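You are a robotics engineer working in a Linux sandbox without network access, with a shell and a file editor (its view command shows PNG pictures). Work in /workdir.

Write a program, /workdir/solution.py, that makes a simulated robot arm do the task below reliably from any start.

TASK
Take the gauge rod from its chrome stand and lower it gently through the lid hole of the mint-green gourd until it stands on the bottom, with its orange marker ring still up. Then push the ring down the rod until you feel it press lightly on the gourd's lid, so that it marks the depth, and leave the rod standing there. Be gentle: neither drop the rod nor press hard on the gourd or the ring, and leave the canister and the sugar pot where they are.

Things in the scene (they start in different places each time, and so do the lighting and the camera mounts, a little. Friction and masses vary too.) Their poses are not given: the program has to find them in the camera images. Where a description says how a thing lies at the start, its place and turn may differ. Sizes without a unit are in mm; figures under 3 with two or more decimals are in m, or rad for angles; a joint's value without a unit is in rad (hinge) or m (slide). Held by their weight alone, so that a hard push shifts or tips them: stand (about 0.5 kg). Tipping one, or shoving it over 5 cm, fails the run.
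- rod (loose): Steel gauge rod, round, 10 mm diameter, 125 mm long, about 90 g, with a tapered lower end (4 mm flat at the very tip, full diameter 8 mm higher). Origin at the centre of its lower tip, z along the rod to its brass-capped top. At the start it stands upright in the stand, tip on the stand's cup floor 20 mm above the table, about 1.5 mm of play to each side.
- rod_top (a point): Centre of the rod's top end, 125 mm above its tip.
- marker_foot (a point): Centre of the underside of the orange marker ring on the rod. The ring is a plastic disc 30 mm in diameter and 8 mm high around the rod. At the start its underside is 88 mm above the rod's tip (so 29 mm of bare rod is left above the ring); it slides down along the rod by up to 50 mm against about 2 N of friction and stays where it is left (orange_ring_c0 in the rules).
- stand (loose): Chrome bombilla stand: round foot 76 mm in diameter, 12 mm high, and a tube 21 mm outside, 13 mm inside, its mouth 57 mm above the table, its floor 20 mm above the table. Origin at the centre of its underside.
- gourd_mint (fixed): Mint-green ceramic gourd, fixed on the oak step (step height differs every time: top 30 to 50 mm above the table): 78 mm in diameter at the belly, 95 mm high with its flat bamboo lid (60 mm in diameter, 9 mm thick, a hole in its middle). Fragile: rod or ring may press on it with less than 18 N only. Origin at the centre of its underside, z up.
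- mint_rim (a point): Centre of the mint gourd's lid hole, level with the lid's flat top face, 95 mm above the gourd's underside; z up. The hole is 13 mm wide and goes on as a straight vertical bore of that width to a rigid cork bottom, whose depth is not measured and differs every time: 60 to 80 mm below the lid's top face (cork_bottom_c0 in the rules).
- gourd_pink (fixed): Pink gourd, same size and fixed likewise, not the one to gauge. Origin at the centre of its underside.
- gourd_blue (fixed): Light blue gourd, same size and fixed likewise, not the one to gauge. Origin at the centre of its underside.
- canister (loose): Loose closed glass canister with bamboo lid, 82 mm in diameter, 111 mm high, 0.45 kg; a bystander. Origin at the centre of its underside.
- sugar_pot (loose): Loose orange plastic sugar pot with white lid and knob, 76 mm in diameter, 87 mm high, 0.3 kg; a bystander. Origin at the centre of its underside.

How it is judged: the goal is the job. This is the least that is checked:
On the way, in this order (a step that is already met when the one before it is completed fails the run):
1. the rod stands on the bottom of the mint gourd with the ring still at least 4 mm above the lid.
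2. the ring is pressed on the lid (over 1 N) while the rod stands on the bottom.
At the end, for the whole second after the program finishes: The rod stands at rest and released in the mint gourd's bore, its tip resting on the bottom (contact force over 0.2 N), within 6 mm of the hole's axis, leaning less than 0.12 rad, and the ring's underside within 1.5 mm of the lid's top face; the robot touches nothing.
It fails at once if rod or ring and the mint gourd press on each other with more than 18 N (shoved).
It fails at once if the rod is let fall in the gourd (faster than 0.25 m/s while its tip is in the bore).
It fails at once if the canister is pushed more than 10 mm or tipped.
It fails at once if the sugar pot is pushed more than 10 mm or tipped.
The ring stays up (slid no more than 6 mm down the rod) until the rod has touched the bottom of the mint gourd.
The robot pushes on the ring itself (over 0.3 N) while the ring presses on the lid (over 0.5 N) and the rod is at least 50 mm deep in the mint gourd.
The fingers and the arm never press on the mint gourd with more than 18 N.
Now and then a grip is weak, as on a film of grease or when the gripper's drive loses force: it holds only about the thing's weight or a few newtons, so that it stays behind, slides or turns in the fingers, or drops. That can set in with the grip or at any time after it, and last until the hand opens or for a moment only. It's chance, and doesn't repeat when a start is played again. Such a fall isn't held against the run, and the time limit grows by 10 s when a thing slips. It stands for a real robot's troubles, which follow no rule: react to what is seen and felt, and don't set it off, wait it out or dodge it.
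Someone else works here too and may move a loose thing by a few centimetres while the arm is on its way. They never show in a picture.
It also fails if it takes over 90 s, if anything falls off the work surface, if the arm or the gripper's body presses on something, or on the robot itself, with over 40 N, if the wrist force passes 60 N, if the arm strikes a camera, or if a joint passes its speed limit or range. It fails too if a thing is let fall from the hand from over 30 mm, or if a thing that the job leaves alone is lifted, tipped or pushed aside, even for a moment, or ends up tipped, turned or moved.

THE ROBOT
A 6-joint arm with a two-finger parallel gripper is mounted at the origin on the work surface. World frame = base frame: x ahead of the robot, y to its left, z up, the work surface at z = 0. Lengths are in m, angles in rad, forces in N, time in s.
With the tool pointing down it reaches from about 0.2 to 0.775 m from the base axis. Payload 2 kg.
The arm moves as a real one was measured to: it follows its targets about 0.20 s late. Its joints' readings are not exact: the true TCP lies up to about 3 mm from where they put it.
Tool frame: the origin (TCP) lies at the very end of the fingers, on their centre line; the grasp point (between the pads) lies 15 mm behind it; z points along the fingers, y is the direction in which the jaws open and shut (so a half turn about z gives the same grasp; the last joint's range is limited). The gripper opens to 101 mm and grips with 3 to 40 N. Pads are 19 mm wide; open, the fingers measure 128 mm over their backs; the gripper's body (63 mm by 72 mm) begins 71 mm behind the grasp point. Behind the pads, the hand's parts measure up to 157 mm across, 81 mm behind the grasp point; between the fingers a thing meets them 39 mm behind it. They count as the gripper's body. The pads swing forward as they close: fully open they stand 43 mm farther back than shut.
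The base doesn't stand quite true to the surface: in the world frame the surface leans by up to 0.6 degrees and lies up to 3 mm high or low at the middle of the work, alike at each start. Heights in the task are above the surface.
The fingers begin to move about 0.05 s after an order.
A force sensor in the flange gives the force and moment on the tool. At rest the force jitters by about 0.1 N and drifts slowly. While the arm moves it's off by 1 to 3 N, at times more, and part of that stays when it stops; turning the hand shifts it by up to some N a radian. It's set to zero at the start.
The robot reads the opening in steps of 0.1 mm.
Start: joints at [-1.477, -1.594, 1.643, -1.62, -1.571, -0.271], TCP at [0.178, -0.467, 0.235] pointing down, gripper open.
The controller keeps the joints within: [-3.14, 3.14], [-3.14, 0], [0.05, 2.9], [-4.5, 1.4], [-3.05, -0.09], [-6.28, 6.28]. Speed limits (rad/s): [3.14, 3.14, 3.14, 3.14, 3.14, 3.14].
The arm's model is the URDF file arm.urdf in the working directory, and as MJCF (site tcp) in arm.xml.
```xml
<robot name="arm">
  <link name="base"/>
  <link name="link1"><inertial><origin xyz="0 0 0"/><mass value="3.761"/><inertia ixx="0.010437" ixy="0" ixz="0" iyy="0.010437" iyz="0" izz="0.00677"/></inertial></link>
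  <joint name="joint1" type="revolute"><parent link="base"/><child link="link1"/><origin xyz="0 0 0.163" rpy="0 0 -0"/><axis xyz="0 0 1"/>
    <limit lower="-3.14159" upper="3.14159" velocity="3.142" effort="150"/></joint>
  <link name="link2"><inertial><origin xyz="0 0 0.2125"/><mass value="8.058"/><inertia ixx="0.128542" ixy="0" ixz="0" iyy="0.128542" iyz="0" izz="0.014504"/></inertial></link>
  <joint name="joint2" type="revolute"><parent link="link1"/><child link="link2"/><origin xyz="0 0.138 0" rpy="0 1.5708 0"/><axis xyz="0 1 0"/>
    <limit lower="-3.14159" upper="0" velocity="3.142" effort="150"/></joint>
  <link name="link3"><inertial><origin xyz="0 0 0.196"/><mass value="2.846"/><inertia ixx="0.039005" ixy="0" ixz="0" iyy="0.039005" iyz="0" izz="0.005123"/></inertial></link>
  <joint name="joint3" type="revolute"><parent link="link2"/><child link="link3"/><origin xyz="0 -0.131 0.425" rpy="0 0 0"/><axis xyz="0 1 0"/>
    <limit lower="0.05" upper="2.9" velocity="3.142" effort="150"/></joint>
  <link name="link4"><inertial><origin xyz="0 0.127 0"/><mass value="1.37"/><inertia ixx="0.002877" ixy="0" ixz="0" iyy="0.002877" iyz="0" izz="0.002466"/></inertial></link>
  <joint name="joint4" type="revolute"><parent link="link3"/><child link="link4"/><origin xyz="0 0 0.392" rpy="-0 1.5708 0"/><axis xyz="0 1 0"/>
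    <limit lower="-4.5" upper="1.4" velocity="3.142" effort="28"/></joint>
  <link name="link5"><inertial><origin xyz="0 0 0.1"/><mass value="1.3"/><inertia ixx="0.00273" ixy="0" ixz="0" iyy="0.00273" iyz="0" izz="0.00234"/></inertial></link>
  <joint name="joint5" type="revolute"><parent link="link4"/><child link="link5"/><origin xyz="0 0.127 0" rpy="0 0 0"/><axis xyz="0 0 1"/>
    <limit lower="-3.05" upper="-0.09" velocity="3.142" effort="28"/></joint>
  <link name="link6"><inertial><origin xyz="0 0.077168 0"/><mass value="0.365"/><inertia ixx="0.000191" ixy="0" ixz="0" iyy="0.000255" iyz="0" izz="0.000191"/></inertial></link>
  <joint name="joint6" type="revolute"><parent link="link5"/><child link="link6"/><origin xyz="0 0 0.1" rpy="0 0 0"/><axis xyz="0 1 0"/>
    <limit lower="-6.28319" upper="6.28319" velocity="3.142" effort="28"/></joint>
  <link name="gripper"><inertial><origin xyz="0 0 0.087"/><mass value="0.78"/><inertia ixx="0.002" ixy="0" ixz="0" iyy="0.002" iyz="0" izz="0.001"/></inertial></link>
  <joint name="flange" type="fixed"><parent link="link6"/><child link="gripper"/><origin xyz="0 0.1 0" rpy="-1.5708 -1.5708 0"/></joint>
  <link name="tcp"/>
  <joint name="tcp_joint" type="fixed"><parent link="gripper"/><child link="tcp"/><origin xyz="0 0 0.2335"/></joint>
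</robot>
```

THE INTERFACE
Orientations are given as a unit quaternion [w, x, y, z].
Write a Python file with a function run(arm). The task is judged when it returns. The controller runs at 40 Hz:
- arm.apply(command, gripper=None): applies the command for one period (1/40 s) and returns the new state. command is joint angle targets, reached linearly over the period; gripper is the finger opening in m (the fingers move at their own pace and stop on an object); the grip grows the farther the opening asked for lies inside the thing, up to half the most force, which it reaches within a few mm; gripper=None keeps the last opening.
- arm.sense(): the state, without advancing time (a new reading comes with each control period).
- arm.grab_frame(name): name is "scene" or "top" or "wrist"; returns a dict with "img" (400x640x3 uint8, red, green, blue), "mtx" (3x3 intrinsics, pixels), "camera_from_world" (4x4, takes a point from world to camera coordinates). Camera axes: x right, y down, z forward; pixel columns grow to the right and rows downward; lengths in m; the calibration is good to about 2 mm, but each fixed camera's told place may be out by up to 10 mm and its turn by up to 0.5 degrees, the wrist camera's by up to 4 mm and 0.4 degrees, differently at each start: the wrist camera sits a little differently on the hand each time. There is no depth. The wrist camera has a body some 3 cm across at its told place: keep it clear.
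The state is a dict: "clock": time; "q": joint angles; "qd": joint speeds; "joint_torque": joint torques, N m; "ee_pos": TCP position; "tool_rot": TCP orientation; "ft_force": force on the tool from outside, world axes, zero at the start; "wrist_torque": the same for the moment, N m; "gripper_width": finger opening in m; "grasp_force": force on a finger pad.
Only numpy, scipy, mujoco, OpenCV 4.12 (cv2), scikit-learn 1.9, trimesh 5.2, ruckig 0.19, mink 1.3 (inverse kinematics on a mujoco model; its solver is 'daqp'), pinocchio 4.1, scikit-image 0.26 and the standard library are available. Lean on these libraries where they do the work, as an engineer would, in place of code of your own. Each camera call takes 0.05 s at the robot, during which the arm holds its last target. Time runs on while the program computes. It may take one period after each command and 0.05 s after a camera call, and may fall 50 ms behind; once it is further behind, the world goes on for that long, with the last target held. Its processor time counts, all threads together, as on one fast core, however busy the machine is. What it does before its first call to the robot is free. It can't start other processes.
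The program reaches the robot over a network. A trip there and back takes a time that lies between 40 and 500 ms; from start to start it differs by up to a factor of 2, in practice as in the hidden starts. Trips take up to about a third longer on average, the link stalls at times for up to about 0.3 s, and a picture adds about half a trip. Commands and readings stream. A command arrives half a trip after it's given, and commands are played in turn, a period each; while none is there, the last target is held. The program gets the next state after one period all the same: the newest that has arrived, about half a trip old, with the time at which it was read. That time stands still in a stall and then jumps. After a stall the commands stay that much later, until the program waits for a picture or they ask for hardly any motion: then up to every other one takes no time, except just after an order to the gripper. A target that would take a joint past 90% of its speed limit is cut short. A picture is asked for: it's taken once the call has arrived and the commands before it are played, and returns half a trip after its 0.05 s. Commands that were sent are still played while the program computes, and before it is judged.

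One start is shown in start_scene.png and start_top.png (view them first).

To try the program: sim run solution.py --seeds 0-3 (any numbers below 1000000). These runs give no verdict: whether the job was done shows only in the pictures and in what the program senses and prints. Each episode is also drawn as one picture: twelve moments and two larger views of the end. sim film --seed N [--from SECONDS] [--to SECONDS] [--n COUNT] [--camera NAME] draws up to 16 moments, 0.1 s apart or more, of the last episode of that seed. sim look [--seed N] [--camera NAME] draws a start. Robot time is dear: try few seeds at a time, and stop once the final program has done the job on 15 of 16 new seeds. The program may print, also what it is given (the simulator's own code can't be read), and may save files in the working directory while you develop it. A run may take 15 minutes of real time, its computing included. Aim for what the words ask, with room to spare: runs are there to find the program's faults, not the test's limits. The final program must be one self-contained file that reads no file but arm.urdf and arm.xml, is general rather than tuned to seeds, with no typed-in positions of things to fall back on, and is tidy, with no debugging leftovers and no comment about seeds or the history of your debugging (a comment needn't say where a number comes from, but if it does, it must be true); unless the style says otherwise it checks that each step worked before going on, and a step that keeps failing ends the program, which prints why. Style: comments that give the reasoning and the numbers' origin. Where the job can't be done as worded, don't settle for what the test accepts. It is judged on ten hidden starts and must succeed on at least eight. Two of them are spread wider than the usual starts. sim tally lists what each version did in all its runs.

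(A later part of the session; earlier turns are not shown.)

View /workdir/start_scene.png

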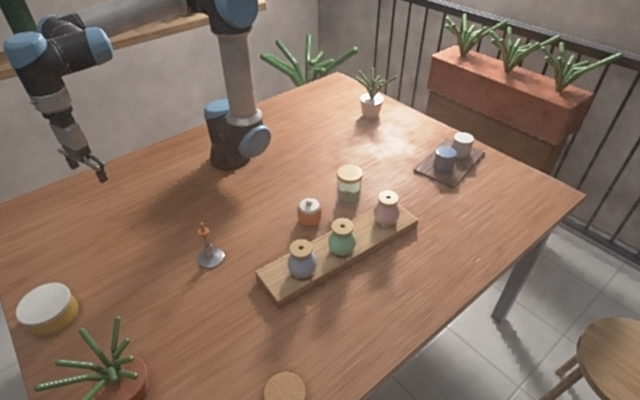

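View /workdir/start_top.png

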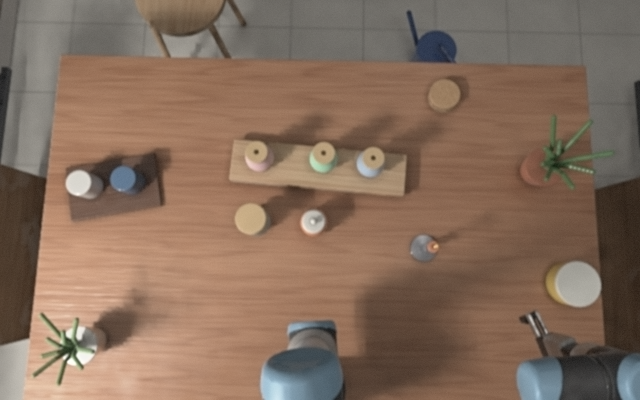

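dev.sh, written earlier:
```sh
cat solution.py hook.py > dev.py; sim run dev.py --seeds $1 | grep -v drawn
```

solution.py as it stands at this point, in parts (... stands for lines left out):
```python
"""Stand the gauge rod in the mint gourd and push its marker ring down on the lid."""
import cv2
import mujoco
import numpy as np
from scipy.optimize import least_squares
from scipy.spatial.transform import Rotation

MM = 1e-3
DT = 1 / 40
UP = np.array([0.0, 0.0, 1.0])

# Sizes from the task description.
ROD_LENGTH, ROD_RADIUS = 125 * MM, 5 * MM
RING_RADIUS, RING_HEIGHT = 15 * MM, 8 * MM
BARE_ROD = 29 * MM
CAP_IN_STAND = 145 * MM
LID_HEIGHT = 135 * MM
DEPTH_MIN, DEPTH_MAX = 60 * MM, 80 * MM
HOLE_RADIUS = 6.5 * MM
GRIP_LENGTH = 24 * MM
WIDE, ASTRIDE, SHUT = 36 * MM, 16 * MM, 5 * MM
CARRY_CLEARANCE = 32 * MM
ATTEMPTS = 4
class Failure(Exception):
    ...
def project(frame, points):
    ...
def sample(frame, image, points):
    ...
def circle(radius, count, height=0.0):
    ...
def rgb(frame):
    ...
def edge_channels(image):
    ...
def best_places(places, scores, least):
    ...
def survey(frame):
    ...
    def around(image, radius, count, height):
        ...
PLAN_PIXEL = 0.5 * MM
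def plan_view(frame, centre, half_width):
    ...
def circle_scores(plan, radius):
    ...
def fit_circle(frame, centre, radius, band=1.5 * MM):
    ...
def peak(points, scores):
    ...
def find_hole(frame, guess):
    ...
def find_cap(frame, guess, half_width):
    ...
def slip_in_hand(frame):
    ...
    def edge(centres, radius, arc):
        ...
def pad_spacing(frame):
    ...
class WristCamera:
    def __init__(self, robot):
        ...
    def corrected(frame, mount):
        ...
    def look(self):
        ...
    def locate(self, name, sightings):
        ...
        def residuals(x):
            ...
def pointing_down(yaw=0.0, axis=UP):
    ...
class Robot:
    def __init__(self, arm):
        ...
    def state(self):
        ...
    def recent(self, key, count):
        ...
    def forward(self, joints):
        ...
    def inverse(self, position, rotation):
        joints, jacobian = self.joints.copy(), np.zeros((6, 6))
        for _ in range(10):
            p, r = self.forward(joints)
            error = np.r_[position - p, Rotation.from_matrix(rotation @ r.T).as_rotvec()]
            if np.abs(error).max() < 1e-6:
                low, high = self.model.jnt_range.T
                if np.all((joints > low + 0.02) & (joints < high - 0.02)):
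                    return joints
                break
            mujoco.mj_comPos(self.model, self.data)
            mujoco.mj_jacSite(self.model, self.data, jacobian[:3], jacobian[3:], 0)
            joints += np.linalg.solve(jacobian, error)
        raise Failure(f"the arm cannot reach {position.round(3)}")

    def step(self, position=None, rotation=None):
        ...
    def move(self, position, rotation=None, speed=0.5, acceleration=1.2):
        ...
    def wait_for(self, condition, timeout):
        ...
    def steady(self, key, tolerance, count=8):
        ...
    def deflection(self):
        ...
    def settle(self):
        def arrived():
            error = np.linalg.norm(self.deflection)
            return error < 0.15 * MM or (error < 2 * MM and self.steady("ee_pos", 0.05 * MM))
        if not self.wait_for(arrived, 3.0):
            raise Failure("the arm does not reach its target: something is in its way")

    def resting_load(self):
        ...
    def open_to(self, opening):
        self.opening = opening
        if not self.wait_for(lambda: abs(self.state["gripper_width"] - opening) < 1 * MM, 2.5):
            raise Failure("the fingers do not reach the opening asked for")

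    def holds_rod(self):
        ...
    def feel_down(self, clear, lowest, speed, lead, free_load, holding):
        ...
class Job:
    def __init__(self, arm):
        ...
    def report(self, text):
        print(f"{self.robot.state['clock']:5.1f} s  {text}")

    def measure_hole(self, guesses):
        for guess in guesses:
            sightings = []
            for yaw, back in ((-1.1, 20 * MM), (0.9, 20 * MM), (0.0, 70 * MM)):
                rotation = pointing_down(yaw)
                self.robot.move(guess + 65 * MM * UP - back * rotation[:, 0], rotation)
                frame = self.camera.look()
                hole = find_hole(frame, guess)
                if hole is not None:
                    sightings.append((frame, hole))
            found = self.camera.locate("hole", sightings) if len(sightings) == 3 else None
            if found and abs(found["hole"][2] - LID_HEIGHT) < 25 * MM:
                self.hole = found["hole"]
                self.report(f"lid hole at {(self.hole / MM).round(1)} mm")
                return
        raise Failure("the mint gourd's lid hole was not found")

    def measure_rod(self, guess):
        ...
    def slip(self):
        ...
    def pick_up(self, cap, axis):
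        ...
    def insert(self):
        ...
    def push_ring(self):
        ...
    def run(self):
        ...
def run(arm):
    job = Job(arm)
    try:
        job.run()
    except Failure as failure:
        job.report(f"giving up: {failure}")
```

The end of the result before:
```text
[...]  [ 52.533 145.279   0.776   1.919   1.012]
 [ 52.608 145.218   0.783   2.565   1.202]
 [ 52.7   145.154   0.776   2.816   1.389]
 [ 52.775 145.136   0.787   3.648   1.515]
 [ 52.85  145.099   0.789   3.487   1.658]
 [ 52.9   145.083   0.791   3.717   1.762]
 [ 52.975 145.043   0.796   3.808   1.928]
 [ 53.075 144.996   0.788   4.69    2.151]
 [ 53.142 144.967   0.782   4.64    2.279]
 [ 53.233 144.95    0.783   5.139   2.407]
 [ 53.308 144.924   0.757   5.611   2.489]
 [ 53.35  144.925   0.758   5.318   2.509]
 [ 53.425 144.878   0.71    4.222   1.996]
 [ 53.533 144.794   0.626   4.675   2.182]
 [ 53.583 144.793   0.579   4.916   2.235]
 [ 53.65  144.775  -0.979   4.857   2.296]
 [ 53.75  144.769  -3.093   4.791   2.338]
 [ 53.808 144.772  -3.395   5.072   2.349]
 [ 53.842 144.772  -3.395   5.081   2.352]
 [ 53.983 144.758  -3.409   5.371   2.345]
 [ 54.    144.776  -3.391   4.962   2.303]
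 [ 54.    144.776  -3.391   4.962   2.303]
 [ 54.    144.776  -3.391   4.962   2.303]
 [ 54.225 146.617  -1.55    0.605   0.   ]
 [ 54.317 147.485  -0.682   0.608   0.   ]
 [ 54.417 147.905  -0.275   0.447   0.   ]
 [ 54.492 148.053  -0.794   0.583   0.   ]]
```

```bash
cd /workdir; cat > t5.py <<'E'
from solution import *
import pickle,glob
np.set_printoptions(precision=2,suppress=True,linewidth=160)
def cap_only(frame):
    slips = np.arange(-7 * MM, GRIP_LENGTH+2*MM, 0.25 * MM)
    caps = (GRIP_LENGTH - slips)[:, None, None] * UP
    image = edge_channels(cv2.GaussianBlur(rgb(frame), (0, 0), 0.7))
    spokes = circle(1, 48); arc=spokes[np.abs(spokes[:, 0]) > 0.6]
    inner, outer = (sample(frame, image, caps + (ROD_RADIUS + d) * arc) for d in (-0.3 * MM, 0.3 * MM))
    e=np.tanh(np.linalg.norm(inner - outer, axis=2) / 0.4).mean(1)
    red, green, blue = sample(frame, rgb(frame), caps + circle(3.5 * MM, 12)).mean(1).T
    yellow = np.clip(((green - blue) / np.maximum(red - blue, 5) - 0.4) / 0.2, 0, 1)
    s=e*(1+yellow)/2; k=s.argmax()
    return np.array([slips[k]/MM,s[k],yellow[k],s[np.abs(slips-slips[k])>3*MM].max()])
def tip(frame,hole):
    xs=np.arange(-8*MM,9*MM,0.25*MM)
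    pts=hole+np.stack(np.meshgrid(xs,[-MM,0,MM],[0.]),-1)[:,:,0]
    g=cv2.GaussianBlur(rgb(frame)[...,1],(0,0),0.7)
    prof=sample(frame,g,pts).mean(0); lid=np.median(sample(frame,g,hole+circle(20*MM,24)[None]))
    step=(prof[:-4]-prof[4:])/lid
    return xs[2+step.argmax()]/MM,step.max(),prof.min()/lid
for fn in sorted(glob.glob('data/r_*')):
  m,H,P,L=pickle.load(open(fn,'rb'))
  for p in P[2:]:
    s=p['state']
    if s['gripper_width']>0.012: continue
    f=WristCamera.corrected(dict(p,told_pose=p['camera_from_world']),m)
    h=np.eye(4);h[:3,:3]=Rotation.from_quat(s['tool_rot'],scalar_first=True).as_matrix()*[1,-1,-1];h[:3,3]=s['ee_pos']
    g=dict(f,camera_from_world=f['camera_from_world']@h)
    print(fn,cap_only(g),round(slip_in_hand(g)[0]/MM,2),np.array(tip(f,H)) if p is P[-3] else '')
E
python t5.py
```

```text
data/r_167287.pkl [1.25 0.46 0.99 0.2 ] 1.25 
data/r_167287.pkl [1.5  0.46 0.93 0.18] 1.25 
data/r_167287.pkl [1.5  0.45 0.98 0.19] 1.25 [0.   0.14 0.35]
data/r_167287.pkl [1.5  0.47 1.   0.18] 1.25 
data/r_167979.pkl [1.25 0.55 1.   0.22] 1.25 
data/r_167979.pkl [5.   0.47 1.   0.21] 5.0 
data/r_167979.pkl [5.   0.48 1.   0.21] 4.75 [0.   0.09 0.38]
data/r_167979.pkl [5.   0.46 1.   0.2 ] 4.75 
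data/r_168223.pkl [19.75  0.57  0.76  0.23] 19.75 
data/r_168223.pkl [0.   0.52 0.91 0.2 ] -0.25 
data/r_168223.pkl [0.   0.46 0.92 0.2 ] -0.25 
data/r_168223.pkl [-0.25  0.36  0.95  0.19] -0.5 [-1.    0.1   0.38]
data/r_168223.pkl [0.   0.36 0.92 0.19] -0.5 
data/r_168531.pkl [0.5  0.52 1.   0.25] 0.5 
data/r_168531.pkl [0.75 0.44 1.   0.24] 0.5 
data/r_168531.pkl [0.75 0.47 1.   0.25] 0.5 [0.5  0.12 0.37]
data/r_168531.pkl [0.75 0.68 1.   0.26] 0.5 
data/r_168713.pkl [0.5  0.62 1.   0.28] 0.5 
data/r_168713.pkl [0.5  0.6  1.   0.24] 0.5 
data/r_168713.pkl [0.25 0.6  1.   0.25] 0.25 [2.   0.12 0.41]
data/r_168713.pkl [0.5  0.64 1.   0.25] 0.5 
data/r_173002.pkl [0.75 0.39 0.59 0.11] 0.75 
data/r_173002.pkl [1.   0.41 0.63 0.13] 1.0 
data/r_173002.pkl [1.   0.4  0.62 0.13] 0.75 [0.5  0.1  0.47]
data/r_173002.pkl [0.75 0.4  0.63 0.12] 0.75
```

```bash
cd /workdir; cat > solution.py <<'E'
"""Stand the gauge rod in the mint gourd and push its marker ring down on the lid.

The top camera gives rough places, the wrist camera measures the lid hole and the rod
to about a millimetre, and the bore's bottom and the lid are found by touch. The rod is
held from above by its bare top; the same fingertips, a little apart, then push the ring.
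"""
import cv2
import mujoco
import numpy as np
from scipy.optimize import least_squares
from scipy.spatial.transform import Rotation

MM = 1e-3
DT = 1 / 40
UP = np.array([0.0, 0.0, 1.0])

# Sizes from the task description.
ROD_LENGTH, ROD_RADIUS = 125 * MM, 5 * MM
RING_RADIUS, RING_HEIGHT = 15 * MM, 8 * MM
BARE_ROD = 29 * MM                # from the rod's cap down to the ring
CAP_IN_STAND = 145 * MM           # cup floor (20) plus the rod
LID_HEIGHT = 135 * MM             # mean step (40) plus the gourd (95)
HOLE_RADIUS = 6.5 * MM
DEPTH_MIN, DEPTH_MAX = 60 * MM, 80 * MM

GRIP_LENGTH = 24 * MM             # rod between the pads; leaves 5 mm above the ring
WIDE = 36 * MM                    # finger opening that clears the ring
ASTRIDE = 16 * MM                 # clears the rod by 3 mm a side, but covers the ring
SHUT = 5 * MM                     # far enough inside the rod for the full grip, about 18 N
CARRY_CLEARANCE = 30 * MM         # tip over the lids, the tallest things; more than the rod can slip
HOVER = 8 * MM                    # from this height the camera sees the tip against the hole's middle
OVERHEAD = np.array([-80, 0, 45]) * MM  # TCP offset that puts the wrist camera straight above a point
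ATTEMPTS = 3

# Measured on this arm: its joints yield about 0.1 mm per newton of upward force on the
# tool, and a contact stiffens by about 6 N (rod) or 9 N (ring) per commanded millimetre.
YIELD = 0.1 * MM
TOUCH_FORCE = 2.5                 # N; the sensor wanders by up to 1 N in slow moves
ROD_LEAD, RING_LEAD = 1.3 * MM, 0.8 * MM  # so either contact peaks below about 8 N


class Failure(Exception):
    """A step cannot be completed."""


class RodLost(Exception):
    """The rod has left the fingers."""


# ---------------------------------------------------------------- pictures

def project(frame, points):
    pose = frame["camera_from_world"]
    pixels = (np.asarray(points) @ pose[:3, :3].T + pose[:3, 3]) @ frame["mtx"].T
    return pixels[..., :2] / pixels[..., 2:]


def sample(frame, image, points):
    """Values of an image where a two-dimensional array of world points appears in it."""
    pixels = project(frame, points).astype(np.float32)
    return cv2.remap(image, pixels, None, cv2.INTER_LINEAR, borderMode=cv2.BORDER_REPLICATE)


def circle(radius, count, height=0.0):
    angles = np.arange(count) * 2 * np.pi / count
    return np.c_[radius * np.cos(angles), radius * np.sin(angles), np.full(count, height)]


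def rgb(frame):
    return frame["img"].astype(np.float32) + 1  # never zero, so colour ratios exist


def edge_channels(image):
    """Log brightness and two colour ratios. Colour counts more, as shadows hardly change it."""
    red, green, blue = np.moveaxis(np.log(image + 30), -1, 0)
    return np.stack([green, 3 * (red - green), 2 * (green - blue)], -1)


def brassiness(colours):
    """0 for orange and the table's brown, 1 for yellow, whose green is nearer its red."""
    red, green, blue = np.moveaxis(colours, -1, 0)
    return np.clip(((green - blue) / np.maximum(red - blue, 5) - 0.42) / 0.2, 0, 1)


def best_places(places, scores, least):
    """Up to three separate places that score over `least`, the best first."""
    found = []
    while len(found) < 3 and scores.max() > least:
        found.append(places[scores.argmax()])
        scores = np.where(np.linalg.norm(places - found[-1], axis=1) < 60 * MM, 0, scores)
    return found


def survey(frame):
    """Likely places of the rod's cap and of the mint gourd's hole, from the top camera.

    Each spot within reach is scored by the colours that the thing would show there.
    """
    grid = np.mgrid[0.1:0.8:5 * MM, -0.55:0.55:5 * MM, 0:1].reshape(3, -1).T
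    reach = np.linalg.norm(grid, axis=1)
    grid = grid[(reach > 0.25) & (reach < 0.775)]

    def around(image, radius, count, height):
        return sample(frame, image, grid[:, None] + circle(radius, count, height))

    # Stand: a grey foot (a quarter of it may be hidden) with table around it and orange above.
    red, green, blue = cv2.split(rgb(frame))
    warmth = (red - blue) / (red + blue)
    warmth /= np.median(around(warmth, 0, 1, 0))  # the table's is 1, whatever the lighting
    grey = np.clip(1.6 - 2 * np.abs(warmth), 0, 1)
    foot = np.sort(around(grey, 28 * MM, 12, 8 * MM))[:, 3:].mean(1)
    beside = np.median(around(grey, 50 * MM, 12, 0), axis=1)
    ring = around(warmth, 7 * MM, 6, CAP_IN_STAND - BARE_ROD).mean(1).clip(0, 1.3)
    caps = best_places(grid + CAP_IN_STAND * UP, (foot - beside) * ring, 0.4)

    # Gourd: a crescent of green belly, no green on the lid or farther out, and a dark hole.
    mint = np.clip(((green - np.maximum(red, blue)) / green + 0.02) / 0.06, 0, 1)
    belly = np.sort(around(mint, 31 * MM, 16, 75 * MM))[:, 10:].mean(1)
    stray = around(mint, 18 * MM, 8, LID_HEIGHT).mean(1) + 2 * around(mint, 55 * MM, 16, 75 * MM).mean(1)
    dark = 1 - around(green, 0, 1, LID_HEIGHT)[:, 0] / around(green, 18 * MM, 8, LID_HEIGHT).min(1)
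    holes = best_places(grid + LID_HEIGHT * UP, (belly - stray).clip(0) * (dark / 0.4).clip(0, 1), 0.3)
    return caps, holes


PLAN_PIXEL = 0.5 * MM  # about the wrist camera's resolution at the fingertips


def plan_view(frame, centre, half_width):
    """The picture redrawn on the level plane through `centre`, where circles are round."""
    steps = np.arange(-half_width, half_width, PLAN_PIXEL)
    points = np.stack(np.meshgrid(steps, steps, [0.0], indexing="ij"), -1)[:, :, 0] + centre
    return points, sample(frame, rgb(frame), points)


def circle_scores(plan, radius):
    """For each pixel, the share of a circle about it that runs along a colour edge."""
    du, dv = np.gradient(edge_channels(cv2.GaussianBlur(plan, (0, 0), 1.0)), axis=(0, 1))
    size, pad = len(plan), int(radius / PLAN_PIXEL) + 2
    tensor = [np.pad((a * b).sum(-1), pad) for a, b in ((du, du), (du, dv), (dv, dv))]
    scores = np.zeros((size, size), np.float32)
    for c, s, _ in circle(1, 24).tolist():
        i, j = pad + round(c * radius / PLAN_PIXEL), pad + round(s * radius / PLAN_PIXEL)
        uu, uv, vv = (t[i:i + size, j:j + size] for t in tensor)
        across = np.maximum(c * c * uu + 2 * c * s * uv + s * s * vv, 0)
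        along = np.maximum(uu + vv - across, 0)
        scores += np.clip((np.sqrt(across) - np.sqrt(along)) / 0.05, 0, 1) / 24
    return scores


def fit_circle(frame, centre, radius, band=1.5 * MM):
    """Sub-pixel centre of a level circle, fitted to the strongest edge on each of 48 spokes."""
    centre, spokes, image = np.array(centre), circle(1, 48), rgb(frame)
    for width in (band, 1 * MM):
        radii = radius + np.arange(-width, width, 0.1 * MM)
        profiles = edge_channels(sample(frame, image, centre + spokes[:, None] * radii[:, None]))
        slope = np.gradient(cv2.GaussianBlur(profiles, (15, 1), 2.5), axis=1)
        edge = (centre + spokes * radii[np.linalg.norm(slope, axis=2).argmax(1), None])[:, :2]
        fit = least_squares(lambda x: (np.linalg.norm(edge - x[:2], axis=1) - x[2]) / MM,
                            [*centre[:2], radius], loss="cauchy", f_scale=0.2, x_scale=MM)
        centre[:2], radius = fit.x[:2], fit.x[2]
    return centre


def best_circle(frame, points, scores, radius, least):
    index = np.unravel_index(scores.argmax(), scores.shape)
    return fit_circle(frame, points[index], radius) if scores[index] > least else None


# The find_ functions give a point at the height of their guess, or None.

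def find_hole(frame, guess):
    points, plan = plan_view(frame, guess, 40 * MM)
    dark = 1 - cv2.blur(plan[..., 1], (15, 15)) / cv2.blur(plan[..., 1], (61, 61))
    scores = circle_scores(plan, HOLE_RADIUS) * (dark / 0.4).clip(0, 1)
    return best_circle(frame, points, scores, HOLE_RADIUS, 0.5)


def find_cap(frame, guess, half_width):
    """A small circle, best if yellow, with the ring's circle below it (within 2.5 mm, for lean)."""
    points, plan = plan_view(frame, guess, half_width)
    _, ring_plan = plan_view(frame, guess - BARE_ROD * UP, half_width)
    ring = cv2.dilate(circle_scores(ring_plan, RING_RADIUS), np.ones((11, 11)))
    scores = circle_scores(plan, ROD_RADIUS) * ring * (1 + brassiness(cv2.blur(plan, (11, 11)))) / 2
    return best_circle(frame, points, scores, ROD_RADIUS, 0.3)


def find_ring(frame, guess, half_width):
    points, plan = plan_view(frame, guess, half_width)
    return best_circle(frame, points, circle_scores(plan, RING_RADIUS), RING_RADIUS, 0.5)


def slip_in_hand(frame):
    """How far the rod has slid down the pads. The frame's world is the rod's: z up it from the TCP."""
    slips = np.arange(-7 * MM, GRIP_LENGTH, 0.25 * MM)
    caps = (GRIP_LENGTH - slips)[:, None, None] * UP
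    image = edge_channels(cv2.GaussianBlur(rgb(frame), (0, 0), 0.7))
    spokes = circle(1, 48)

    def edge(centres, radius, arc):
        inner, outer = (sample(frame, image, centres + (radius + d) * arc) for d in (-0.3 * MM, 0.3 * MM))
        return np.tanh(np.linalg.norm(inner - outer, axis=2) / 0.4).mean(1)

    # The pads hide the sides: the cap's front and back show, and the front of the ring's foot.
    brass = brassiness(sample(frame, rgb(frame), caps + circle(3.5 * MM, 12)).mean(1))
    cap = edge(caps, ROD_RADIUS, spokes[np.abs(spokes[:, 0]) > 0.6]) * (1 + brass) / 2
    ring = edge(caps - (BARE_ROD + RING_HEIGHT) * UP, RING_RADIUS - 0.5 * MM, spokes[spokes[:, 0] > 0.6])
    return slips[(cap + 0.3 * ring).argmax()]


def tip_offset(frame, hole):
    """How far the hovering tip is off the hole along x, the one way the pads let the rod turn.

    The tip's outline ends the hole's dark patch; an offset beyond the rim reads as the rim.
    """
    offsets = np.arange(-9 * MM, 9 * MM, 0.25 * MM)
    strip = hole + np.stack(np.meshgrid(offsets, [-MM, 0, MM], [0.0]), -1)[:, :, 0]
    green = cv2.GaussianBlur(rgb(frame)[..., 1], (0, 0), 0.7)
    lid = np.median(sample(frame, green, hole + circle(20 * MM, 24)[None]))
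    profile = sample(frame, green, strip).mean(0) / lid
    darkening = profile[:-8] - profile[8:]
    return offsets[4 + darkening.argmax()] if darkening.max() > 0.08 else HOLE_RADIUS


def range_error(frame):
    """How much farther from the fingers the wrist camera sits than told.

    Read from the spacing of the fully open pads' front corners. Measured against touch
    heights, they are 283.2 pixels apart with no error, and each pixel more is 0.6 mm nearer.
    """
    zoom, corners = 4, []
    for inward, columns in ((1, slice(90, 190)), (-1, slice(390, 490))):  # a window on each fingertip
        patch = cv2.resize(rgb(frame)[235:300, columns, 0], None, fx=zoom, fy=zoom, interpolation=cv2.INTER_CUBIC)
        dark = patch < (np.percentile(patch, 8) + np.median(patch[:30])) / 2
        dark = cv2.morphologyEx(dark.astype(np.uint8), cv2.MORPH_OPEN, np.ones((5, 5)))
        _, labels, stats, _ = cv2.connectedComponentsWithStats(dark)
        v, u = np.nonzero(labels == 1 + stats[1:, cv2.CC_STAT_AREA].argmax())
        corners.append(columns.start + u[np.argsort(inward * u - 1.5 * v)[-12:]].mean() / zoom)
    error = (283.2 - (corners[1] - corners[0])) * 0.6 * MM
    return error if abs(error) < 6 * MM else 0.0  # more than the mount can be out is a misreading


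class WristCamera:
    """Takes pictures at rest and learns how the camera really sits on the hand."""

    def __init__(self, robot):
        self.robot = robot
        self.range_error = range_error(robot.arm.grab_frame("wrist"))
        self.mount = np.zeros(6)  # shift and turn from the told pose, in camera axes
        self.sightings = {}

    @staticmethod
    def corrected(frame, mount):
        correction = np.eye(4)
        correction[:3, :3] = Rotation.from_rotvec(mount[3:]).as_matrix()
        correction[:3, 3] = mount[:3]
        return dict(frame, camera_from_world=correction @ frame["told_pose"])

    def look(self):
        self.robot.settle()
        frame = self.robot.arm.grab_frame("wrist")
        return self.corrected(dict(frame, told_pose=frame["camera_from_world"]), self.mount)

    def locate(self, name, sightings):
        """Triangulate all named points, with the mount, from their (frame, point) sightings.

        Gives None if the new sightings cannot be of one point.
        """
        everything = {**self.sightings, name: sightings}
        pixels = [[project(frame, point) for frame, point in seen] for seen in everything.values()]

        def residuals(x):  # in standard deviations: 0.2 pixel, and the mount's stated tolerances
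            errors = [project(self.corrected(frame, x[:6]), point) - pixel
                      for seen, row, point in zip(everything.values(), pixels, x[6:].reshape(-1, 3))
                      for (frame, _), pixel in zip(seen, row)]
            return np.concatenate([np.ravel(errors) / 0.2, x[:2] / (2.5 * MM),
                                   [(x[2] - self.range_error) / (0.3 * MM)], x[3:6] / 0.004])

        start = np.concatenate([self.mount] + [seen[-1][1] for seen in everything.values()])
        fit = least_squares(residuals, start, method="lm", x_scale=MM)
        if np.abs(fit.fun).max() > 8:
            return None
        self.mount, self.sightings = fit.x[:6], everything
        return dict(zip(everything, fit.x[6:].reshape(-1, 3)))


# ---------------------------------------------------------------- motion and touch

def pointing_down(yaw=0.0, axis=UP):
    """Tool rotation with the fingers pointing down `axis`; at yaw 0 the camera is on the +x side."""
    side = np.cross([np.cos(yaw), np.sin(yaw), 0], axis)
    side /= np.linalg.norm(side)
    return np.c_[np.cross(axis, side), side, -axis]


class Robot:
    """Streams Cartesian targets. `position` and `rotation` are the last ones commanded."""

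    def __init__(self, arm):
        self.arm = arm
        self.model = mujoco.MjModel.from_xml_path("arm.xml")
        self.data = mujoco.MjData(self.model)
        self.history = [arm.sense()]
        self.joints = np.array(self.state["q"])
        self.position, self.rotation = self.forward(self.joints)
        self.opening = None
        self.held_for = 0.0  # time since the target last changed

    @property
    def state(self):
        return self.history[-1]

    @property
    def deflection(self):
        return self.recent("ee_pos", 2).mean(0) - self.position

    def recent(self, key, count):
        return np.array([state[key] for state in self.history[-count:]])

    def steady(self, key, tolerance, count=8):
        """Whether a reading has stopped changing; the repeated readings of a stalled link do not count."""
        elapsed = np.ptp(self.recent("clock", count))
        return elapsed > 0.6 * count * DT and np.ptp(self.recent(key, count), axis=0).max() < tolerance

    def forward(self, joints):
        self.data.qpos[:] = joints
        mujoco.mj_kinematics(self.model, self.data)
        return self.data.site_xpos[0].copy(), self.data.site_xmat[0].reshape(3, 3).copy()

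    def inverse(self, position, rotation):
        """Newton steps from the last target, which is never more than one period away."""
        joints, jacobian = self.joints.copy(), np.zeros((6, 6))
        low, high = self.model.jnt_range.T
        for _ in range(10):
            p, r = self.forward(joints)
            error = np.r_[position - p, Rotation.from_matrix(rotation @ r.T).as_rotvec()]
            if np.abs(error).max() < 1e-6 and np.all((joints > low + 0.02) & (joints < high - 0.02)):
                return joints
            mujoco.mj_comPos(self.model, self.data)
            mujoco.mj_jacSite(self.model, self.data, jacobian[:3], jacobian[3:], 0)
            joints += np.linalg.solve(jacobian, error)
        raise Failure(f"the arm cannot reach {position.round(3)}")

    def step(self, position=None, rotation=None):
        self.held_for += DT
        if position is not None:
            rotation = self.rotation if rotation is None else rotation
            self.joints = self.inverse(position, rotation)
            self.position, self.rotation, self.held_for = position, rotation, 0.0
        self.history.append(self.arm.apply(self.joints, self.opening))

    def move(self, position, rotation=None, speed=0.5, acceleration=1.2):
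        """Straight minimum-jerk move, whose peaks are 1.875 d/T and 5.78 d/T^2."""
        start, start_rotation = self.position, self.rotation
        turn = np.zeros(3) if rotation is None else Rotation.from_matrix(rotation @ start_rotation.T).as_rotvec()
        limits = ((np.linalg.norm(position - start), speed, acceleration), (np.linalg.norm(turn), 2.0, 6.0))
        duration = max(max(1.875 * d / v, np.sqrt(5.78 * d / a), 0.2) for d, v, a in limits)
        for t in np.linspace(0, 1, int(duration / DT) + 2)[1:]:
            s = t ** 3 * (10 - 15 * t + 6 * t * t)
            self.step(start + s * (position - start), Rotation.from_rotvec(s * turn).as_matrix() @ start_rotation)

    def move_to_height(self, height, rotation=None, speed=0.5):
        self.move(np.r_[self.position[:2], height], rotation, speed)

    def wait_for(self, condition, timeout):
        for _ in range(int(timeout / DT)):
            self.step()
            if condition():
                return True
        return False

    def settle(self):
        """Wait until the arm is at its target or, under load, has had time to get there and is still."""
        def arrived():
            error = np.linalg.norm(self.deflection)
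            return error < 0.15 * MM or (error < 2.5 * MM and self.held_for > 0.8 and self.steady("ee_pos", 0.06 * MM))
        if not self.wait_for(arrived, 3.5):
            raise Failure("the arm does not reach its target: something is in its way")

    def resting_load(self):
        """Two independent measures of the upward load at rest: the force reading and the arm's yield."""
        self.settle()
        for _ in range(6):
            self.step()
        return self.recent("ft_force", 6)[:, 2].mean(), self.deflection[2]

    def open_to(self, opening):
        self.opening = opening
        if not self.wait_for(lambda: abs(self.state["gripper_width"] - opening) < 1 * MM, 2.5):
            raise Failure("the fingers do not reach the opening asked for")

    def holds_rod(self):
        return abs(self.state["gripper_width"] - 2 * ROD_RADIUS) < 2.5 * MM

    def feel_down(self, clear, lowest, lead, free_load, holding):
        """Lower the TCP until it is "touched", has "arrived" at `lowest`, or the grip has "slipped".

        News of a contact comes about half a second late, too late to stop a steady move.
        So below the height `clear` the target stays within `lead` of the last height
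        reported, which bounds the contact force however slow the link is.
        """
        free_force, free_yield = free_load
        grip = self.state["grasp_force"]
        while True:
            if holding and (not self.holds_rod() or abs(self.state["grasp_force"] - grip) > max(0.2 * grip, 2.0)):
                return "slipped"
            height = self.state["ee_pos"][2]
            allowed = max(min(clear, height - lead), lowest)
            stuck = self.steady("ee_pos", 0.06 * MM, 50) and self.position[2] < allowed + 0.1 * MM
            if stuck or self.recent("ft_force", 3)[:, 2].mean() - free_force > TOUCH_FORCE:
                # The force reading alone may be an error of the moving sensor; a real load also bends the arm.
                force, arm_yield = self.resting_load()
                load = (arm_yield - free_yield) / YIELD
                if load > 0.8 * TOUCH_FORCE:
                    return "touched"
                free_force = force - load
            if self.position[2] <= lowest and (stuck or height < lowest + 0.2 * MM):
                return "arrived"
            target = self.position.copy()
            target[2] = min(target[2], max(target[2] - 15 * MM * DT, allowed))
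            if holding:  # give way slowly where the bore pushes the rod aside
                sideways = self.deflection[:2]
                target[:2] += 0.06 * (sideways - sideways.clip(-0.12 * MM, 0.12 * MM))
            self.step(target)


# ---------------------------------------------------------------- the job

class Job:
    def __init__(self, arm):
        self.robot = Robot(arm)
        self.camera = WristCamera(self.robot)
        self.hole = None

    def report(self, text):
        print(f"{self.robot.state['clock']:5.1f} s  {text}")

    def measure_hole(self, guesses):
        """Look at the lid with the hand turned three ways, which also shows the camera's true offset."""
        for guess in guesses:
            for height in (65 * MM, 90 * MM):
                sightings = []
                for yaw, back in ((-1.1, 20 * MM), (0.9, 20 * MM), (0.0, 70 * MM)):
                    rotation = pointing_down(yaw)
                    self.robot.move(guess + height * UP - back * rotation[:, 0], rotation)
                    frame = self.camera.look()
                    hole = find_hole(frame, guess)
                    if hole is not None:
                        sightings.append((frame, hole))
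                found = self.camera.locate("hole", sightings) if len(sightings) == 3 else None
                if found and abs(found["hole"][2] - LID_HEIGHT) < 25 * MM:
                    self.hole = found["hole"]
                    self.report(f"lid hole at {(self.hole / MM).round(1)} mm")
                    return
        raise Failure("the mint gourd's lid hole was not found")

    def measure_rod(self, guess):
        """Cap centre and axis of a rod standing near `guess`, or None.

        The second picture is taken right above the rod, so a stand that was moved meanwhile is noticed.
        """
        robot, camera = self.robot, self.camera
        for shift in (0, 20 * MM, -20 * MM):  # a retry looks from another spot, in case of glare
            robot.move(guess + OVERHEAD + [0, shift, 0], pointing_down())
            overhead = camera.look()
            first = find_cap(overhead, guess, 70 * MM)
            if first is None:
                if shift:
                    return None
                continue
            robot.move(first + [-abs(shift) / 2, 0, 22 * MM])
            close = camera.look()
            second = find_cap(close, first, 30 * MM)
            found = None if second is None else camera.locate("cap", [(overhead, first), (close, second)])
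            if found and abs(found["cap"][2] - guess[2]) < 13 * MM:
                self.hole, cap = found["hole"], found["cap"]
                ring = fit_circle(camera.corrected(overhead, camera.mount), cap - BARE_ROD * UP, RING_RADIUS, 3.5 * MM)
                axis = (cap - ring) / np.linalg.norm(cap - ring)
                self.report(f"rod's cap at {(cap / MM).round(1)} mm, leaning {axis[:2].round(3)} rad")
                return cap, axis
            self.report("the two views of the rod disagree; looking again")
            guess = first
        return None

    def look_at_held_rod(self, rod_rotation):
        """A picture, and how far the rod (along a tool so rotated) has slipped in the fingers."""
        robot = self.robot
        frame = self.camera.look()
        if not robot.holds_rod():
            raise RodLost
        pads = robot.state["ee_pos"] - GRIP_LENGTH / 2 * robot.rotation[:, 2]  # the rod turns about this point
        rod = np.eye(4)
        rod[:3, :3], rod[:3, 3] = rod_rotation * [1, -1, -1], pads + GRIP_LENGTH / 2 * rod_rotation[:, 2]
        return frame, slip_in_hand(dict(frame, camera_from_world=frame["camera_from_world"] @ rod))

    def pick_up(self, cap, axis):
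        """Grip the rod along its own lean and draw it out. A poor grip is undone and gives False."""
        robot = self.robot
        grasp = cap - GRIP_LENGTH * axis
        robot.move(cap + 6 * MM * axis, pointing_down(axis=axis))
        robot.move(grasp, speed=0.08)
        robot.settle()
        robot.opening = SHUT
        robot.wait_for(lambda: robot.state["gripper_width"] < 12.5 * MM
                       and robot.steady("gripper_width", 0.15 * MM, 4), 2.0)
        if not robot.holds_rod():
            raise RodLost
        # Check the grip with the tip still in the stand's tube, which is 37 mm deep.
        robot.move(grasp + 20 * MM * axis, speed=0.08)
        _, slip = self.look_at_held_rod(robot.rotation)
        if abs(slip) < 3 * MM and robot.state["grasp_force"] > 8:
            robot.move(grasp + 42 * MM * axis, speed=0.15)
            return True
        self.report(f"poor grip ({robot.state['grasp_force']:.1f} N, slid {slip / MM:.1f} mm); setting the rod back")
        robot.move(grasp + max(slip, 0) * axis, speed=0.05)
        robot.settle()
        return False

    def let_go(self, height):
        self.robot.open_to(WIDE)
        self.robot.move_to_height(max(height, self.robot.position[2]), speed=0.15)

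    def entry_height(self):
        """A picture, and the TCP height at which the upright rod's tip is level with the lid."""
        frame, slip = self.look_at_held_rod(pointing_down())
        return frame, self.hole[2] + ROD_LENGTH - GRIP_LENGTH + slip

    def aim(self):
        """Hover over the hole; if the rod has turned in the fingers, turn the hand until it hangs upright."""
        robot = self.robot
        _, entry = self.entry_height()
        rotation = robot.rotation
        for _ in range(6):
            robot.move(np.r_[self.hole[:2], entry + HOVER] + GRIP_LENGTH / 2 * (UP + rotation[:, 2]), rotation, 0.08)
            frame, entry = self.entry_height()
            offset = tip_offset(frame, self.hole)
            if abs(offset) < 2.5 * MM:  # the taper catches up to 4.5 mm
                return entry
            self.report(f"the tip is {offset / MM:.1f} mm off the hole; righting the rod")
            turn = offset / (ROD_LENGTH - GRIP_LENGTH / 2)
            rotation = Rotation.from_rotvec([0, turn, 0]).as_matrix() @ rotation
        raise Failure("the rod's tip cannot be lined up with the hole")

    def lower(self, entry):
        """Lower the rod until it touches something; gives the tip's depth below the lid, or None."""
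        robot = self.robot
        free_load = robot.resting_load()
        # (depth free of contact, depth to stop at): through the rim; on to where even the
        # largest slip cannot reach the bottom; and, after a fresh look at the slip, to the bottom.
        halfway = DEPTH_MIN - GRIP_LENGTH
        for clear, deepest in ((-2 * MM, 3 * MM), (halfway, halfway), (DEPTH_MIN - 3 * MM, DEPTH_MAX + 6 * MM)):
            outcome = "slipped"
            while outcome == "slipped":
                outcome = robot.feel_down(entry - clear, entry - deepest, ROD_LEAD, free_load, holding=True)
                if outcome != "arrived" or deepest == halfway:
                    _, entry = self.entry_height()
            if outcome == "touched":
                return entry - robot.state["ee_pos"][2]
        return None

    def insert(self):
        """Carry the rod to the gourd and stand it on the bottom."""
        robot = self.robot
        carry_height = self.hole[2] + ROD_LENGTH - GRIP_LENGTH + CARRY_CLEARANCE
        robot.move_to_height(carry_height, pointing_down())
        robot.move(np.r_[self.hole[:2], carry_height], acceleration=1.0)
        for _ in range(ATTEMPTS):
            depth = self.lower(self.aim())
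            if depth is None:
                raise Failure("no bottom was felt in the bore")
            if depth > DEPTH_MIN - 4 * MM:
                self.report(f"the rod stands on the bottom, {depth / MM:.1f} mm deep")
                return
            self.report(f"the rod stuck {depth / MM:.1f} mm deep; drawing it out again")
            robot.move_to_height(robot.position[2] + depth + HOVER, speed=0.05)
        raise Failure("the rod does not go down the bore")

    def straddle_rod_in_gourd(self):
        """If the lost rod stands in the bore, put the open fingers back around its top."""
        robot = self.robot
        rod = self.measure_rod(self.hole + (ROD_LENGTH - (DEPTH_MIN + DEPTH_MAX) / 2) * UP)
        if rod is None or np.linalg.norm((rod[0] - self.hole)[:2]) > 8 * MM:
            return False
        cap = rod[0]
        robot.move(np.r_[(cap + self.hole)[:2] / 2, cap[2] + 6 * MM])
        robot.move_to_height(cap[2] - GRIP_LENGTH + 4 * MM, speed=0.08)
        robot.settle()
        return True

    def stand_rod_in_gourd(self, guesses):
        for _ in range(ATTEMPTS):
            rod = next(filter(None, map(self.measure_rod, guesses)), None)
            if rod is None:
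                raise Failure("no rod was found standing in the stand or the gourd")
            cap, axis = rod
            guesses = [cap]
            try:
                if self.pick_up(cap, axis):
                    self.insert()
                    return
            except RodLost:
                self.report("the rod is not in the fingers; looking for it")
            self.let_go(max(cap[2], self.hole[2] + ROD_LENGTH - DEPTH_MIN) + 25 * MM)
            at_gourd = np.linalg.norm((self.robot.position - self.hole)[:2]) < 20 * MM
            if at_gourd and self.straddle_rod_in_gourd():
                return
        raise Failure("the rod keeps slipping out of the fingers")

    def push_ring(self):
        """Release the rod and slide the ring down with both fingertips until the lid pushes back."""
        robot = self.robot
        robot.open_to(ASTRIDE)
        seated = self.hole[2] + RING_HEIGHT  # good to about 2 mm
        # The ring has at least 8 mm to go, so here it is sliding and its friction is part of the free load.
        robot.move_to_height(seated + 4 * MM, speed=0.02)
        sliding = robot.resting_load()
        if robot.feel_down(robot.position[2], seated - 5 * MM, RING_LEAD, sliding, holding=False) != "touched":
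            raise Failure("the ring was not felt to meet the lid")
        force = robot.resting_load()[0] - sliding[0]
        error = robot.state["ee_pos"][2] - seated
        self.report(f"the ring presses on the lid with {force:.1f} N, {error / MM:+.1f} mm from the height expected")
        robot.move_to_height(robot.position[2] + 4 * MM)

    def withdraw_and_check(self):
        above = self.hole + (ROD_LENGTH - DEPTH_MIN) * UP
        self.let_go(above[2] + 20 * MM)
        self.robot.move(above + OVERHEAD, pointing_down())
        ring = find_ring(self.camera.look(), self.hole + RING_HEIGHT * UP, 25 * MM)
        if ring is None or np.linalg.norm((ring - self.hole)[:2]) > 4 * MM:
            raise Failure("the ring is not seen on the middle of the lid")
        self.report("done: the rod stands in the gourd with its ring on the lid")

    def run(self):
        caps, holes = survey(self.robot.arm.grab_frame("top"))
        self.robot.opening = WIDE
        self.measure_hole(holes)  # the gourd is fixed, so it comes first and the loose rod last
        self.stand_rod_in_gourd(caps)
        self.push_ring()
        self.withdraw_and_check()


def run(arm):
    job = Job(arm)
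    try:
        job.run()
    except Failure as failure:
        job.report(f"giving up: {failure}")
E
cat >> hook.py <<'E'
_sc=[];_bc=best_circle
def best_circle(frame,points,scores,radius,least):
    _sc.append((round(radius*1e3,1),round(float(scores.max()),2))); return _bc(frame,points,scores,radius,least)
_sl=slip_in_hand;_to=tip_offset
def slip_in_hand(f):
    s=_sl(f); _sc.append(('slip',round(float(s*1e3),1))); return s
def tip_offset(f,h):
    s=_to(f,h); _sc.append(('tip',round(float(s*1e3),1))); return s
_r2=run
def run(arm):
    try: _r2(arm)
    finally: print(' '.join(f'{a}:{b}' for a,b in _sc))
E
mkdir -p old; mv data/r_* old/; bash dev.sh 11-16
```

```text
seed 11: ran (45.48 s, 0.08 s of it while the program computed)
  peaks (forces smoothed over 0.04 s; joint_speed as a share of its limit): {'wrist_N': 5.7, 'joint_speed': 0.62}
  printed:
      8.0 s  lid hole at [ 606.1 -157.   134.3] mm
     11.9 s  rod's cap at [431.7  -5.1 146.9] mm, leaning [-0.019 -0.013] rad
     34.9 s  the rod stands on the bottom, 75.2 mm deep
     40.8 s  the ring presses on the lid with 2.3 N, +1.7 mm from the height expected
     43.8 s  done: the rod stands in the gourd with its ring on the lid
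    data/r_172430.pkl
    6.5:1.0 6.5:1.0 6.5:1.0 5.0:0.96 5.0:0.73 slip:0.0 slip:-0.2 slip:-0.2 tip:0.0 slip:-0.5 slip:-0.2 15.0:1.0
seed 12: ran (57.59 s, 0.07 s of it while the program computed)
  peaks (forces smoothed over 0.04 s; joint_speed as a share of its limit): {'wrist_N': 5.68, 'joint_speed': 0.62}
  printed:
      8.4 s  lid hole at [610.6  26.6 129.8] mm
     12.2 s  rod's cap at [433.5 -88.9 145.7] mm, leaning [0.019 0.025] rad
     15.9 s  poor grip (8.7 N, slid 20.0 mm); setting the rod back
     21.1 s  rod's cap at [429.4 -88.9 146. ] mm, leaning [-0.019  0.026] rad
     45.3 s  the rod stands on the bottom, 78.6 mm deep
     52.9 s  the ring presses on the lid with 2.2 N, -0.8 mm from the height expected
     55.9 s  done: the rod stands in the gourd with its ring on the lid
    data/r_169017.pkl
    6.5:1.0 6.5:1.0 6.5:1.0 5.0:0.88 5.0:0.75 slip:20.0 5.0:0.88 5.0:0.79 slip:0.5 slip:0.5 slip:0.5 tip:0.5 slip:0.5 slip:0.3 15.0:1.0
seed 13: ran (53.48 s, 0.12 s of it while the program computed)
  peaks (forces smoothed over 0.04 s; joint_speed as a share of its limit): {'wrist_N': 6.23, 'joint_speed': 0.62}
  printed:
      8.8 s  lid hole at [626.5  48.4 144.7] mm
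     12.9 s  rod's cap at [496.  263.6 148.4] mm, leaning [-0.015  0.006] rad
     39.4 s  the rod stands on the bottom, 82.0 mm deep
     48.6 s  the ring presses on the lid with 3.2 N, -3.0 mm from the height expected
     51.7 s  done: the rod stands in the gourd with its ring on the lid
    data/r_173109.pkl
    6.5:1.0 6.5:0.89 6.5:1.0 5.0:0.99 5.0:0.67 slip:-0.2 slip:0.0 slip:0.0 tip:0.8 slip:0.0 slip:-0.2 15.0:1.0
seed 14: ran (53.65 s, 0.13 s of it while the program computed)
  peaks (forces smoothed over 0.04 s; joint_speed as a share of its limit): {'wrist_N': 5.58, 'joint_speed': 0.62}
  printed:
      9.4 s  lid hole at [629.2 142.8 140.9] mm
     13.8 s  rod's cap at [ 462.5 -123.3  145.8] mm, leaning [ 0.032 -0.034] rad
     39.2 s  the rod stands on the bottom, 73.9 mm deep
     48.6 s  the ring presses on the lid with 3.2 N, -0.9 mm from the height expected
     51.8 s  done: the rod stands in the gourd with its ring on the lid
    data/r_167841.pkl
    6.5:1.0 6.5:0.91 6.5:1.0 5.0:0.91 5.0:0.78 slip:-0.2 slip:-0.2 slip:0.0 tip:0.0 slip:0.0 slip:-0.2 15.0:1.0
seed 15: ran (49.55 s, 0.18 s of it while the program computed)
  peaks (forces smoothed over 0.04 s; joint_speed as a share of its limit): {'wrist_N': 5.48, 'joint_speed': 0.62}
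  printed:
      9.1 s  lid hole at [644.2 195.4 132.6] mm
     13.3 s  rod's cap at [428.7 222.9 146.4] mm, leaning [0.057 0.007] rad
     37.9 s  the rod stands on the bottom, 78.2 mm deep
     44.8 s  the ring presses on the lid with 2.6 N, +0.7 mm from the height expected
     47.8 s  done: the rod stands in the gourd with its ring on the lid
    data/r_171279.pkl
    6.5:1.0 6.5:0.93 6.5:1.0 5.0:0.9 5.0:0.77 slip:-0.2 slip:0.0 slip:0.3 tip:1.3 slip:0.3 slip:0.0 15.0:1.0
seed 16: ran (50.94 s, 0.1 s of it while the program computed)
  peaks (forces smoothed over 0.04 s; joint_speed as a share of its limit): {'wrist_N': 5.5, 'joint_speed': 0.62}
  printed:
      8.5 s  lid hole at [633.1 -23.4 127.8] mm
     12.7 s  rod's cap at [ 497.3 -297.6  144.5] mm, leaning [0.008 0.04 ] rad
     37.9 s  the rod stands on the bottom, 78.1 mm deep
     46.2 s  the ring presses on the lid with 2.9 N, -1.2 mm from the height expected
     49.2 s  done: the rod stands in the gourd with its ring on the lid
    data/r_172659.pkl
    6.5:1.0 6.5:1.0 6.5:1.0 5.0:1.0 5.0:0.78 slip:0.3 slip:0.3 slip:0.5 tip:0.3 slip:0.3 slip:0.0 15.0:1.0
6 run
```

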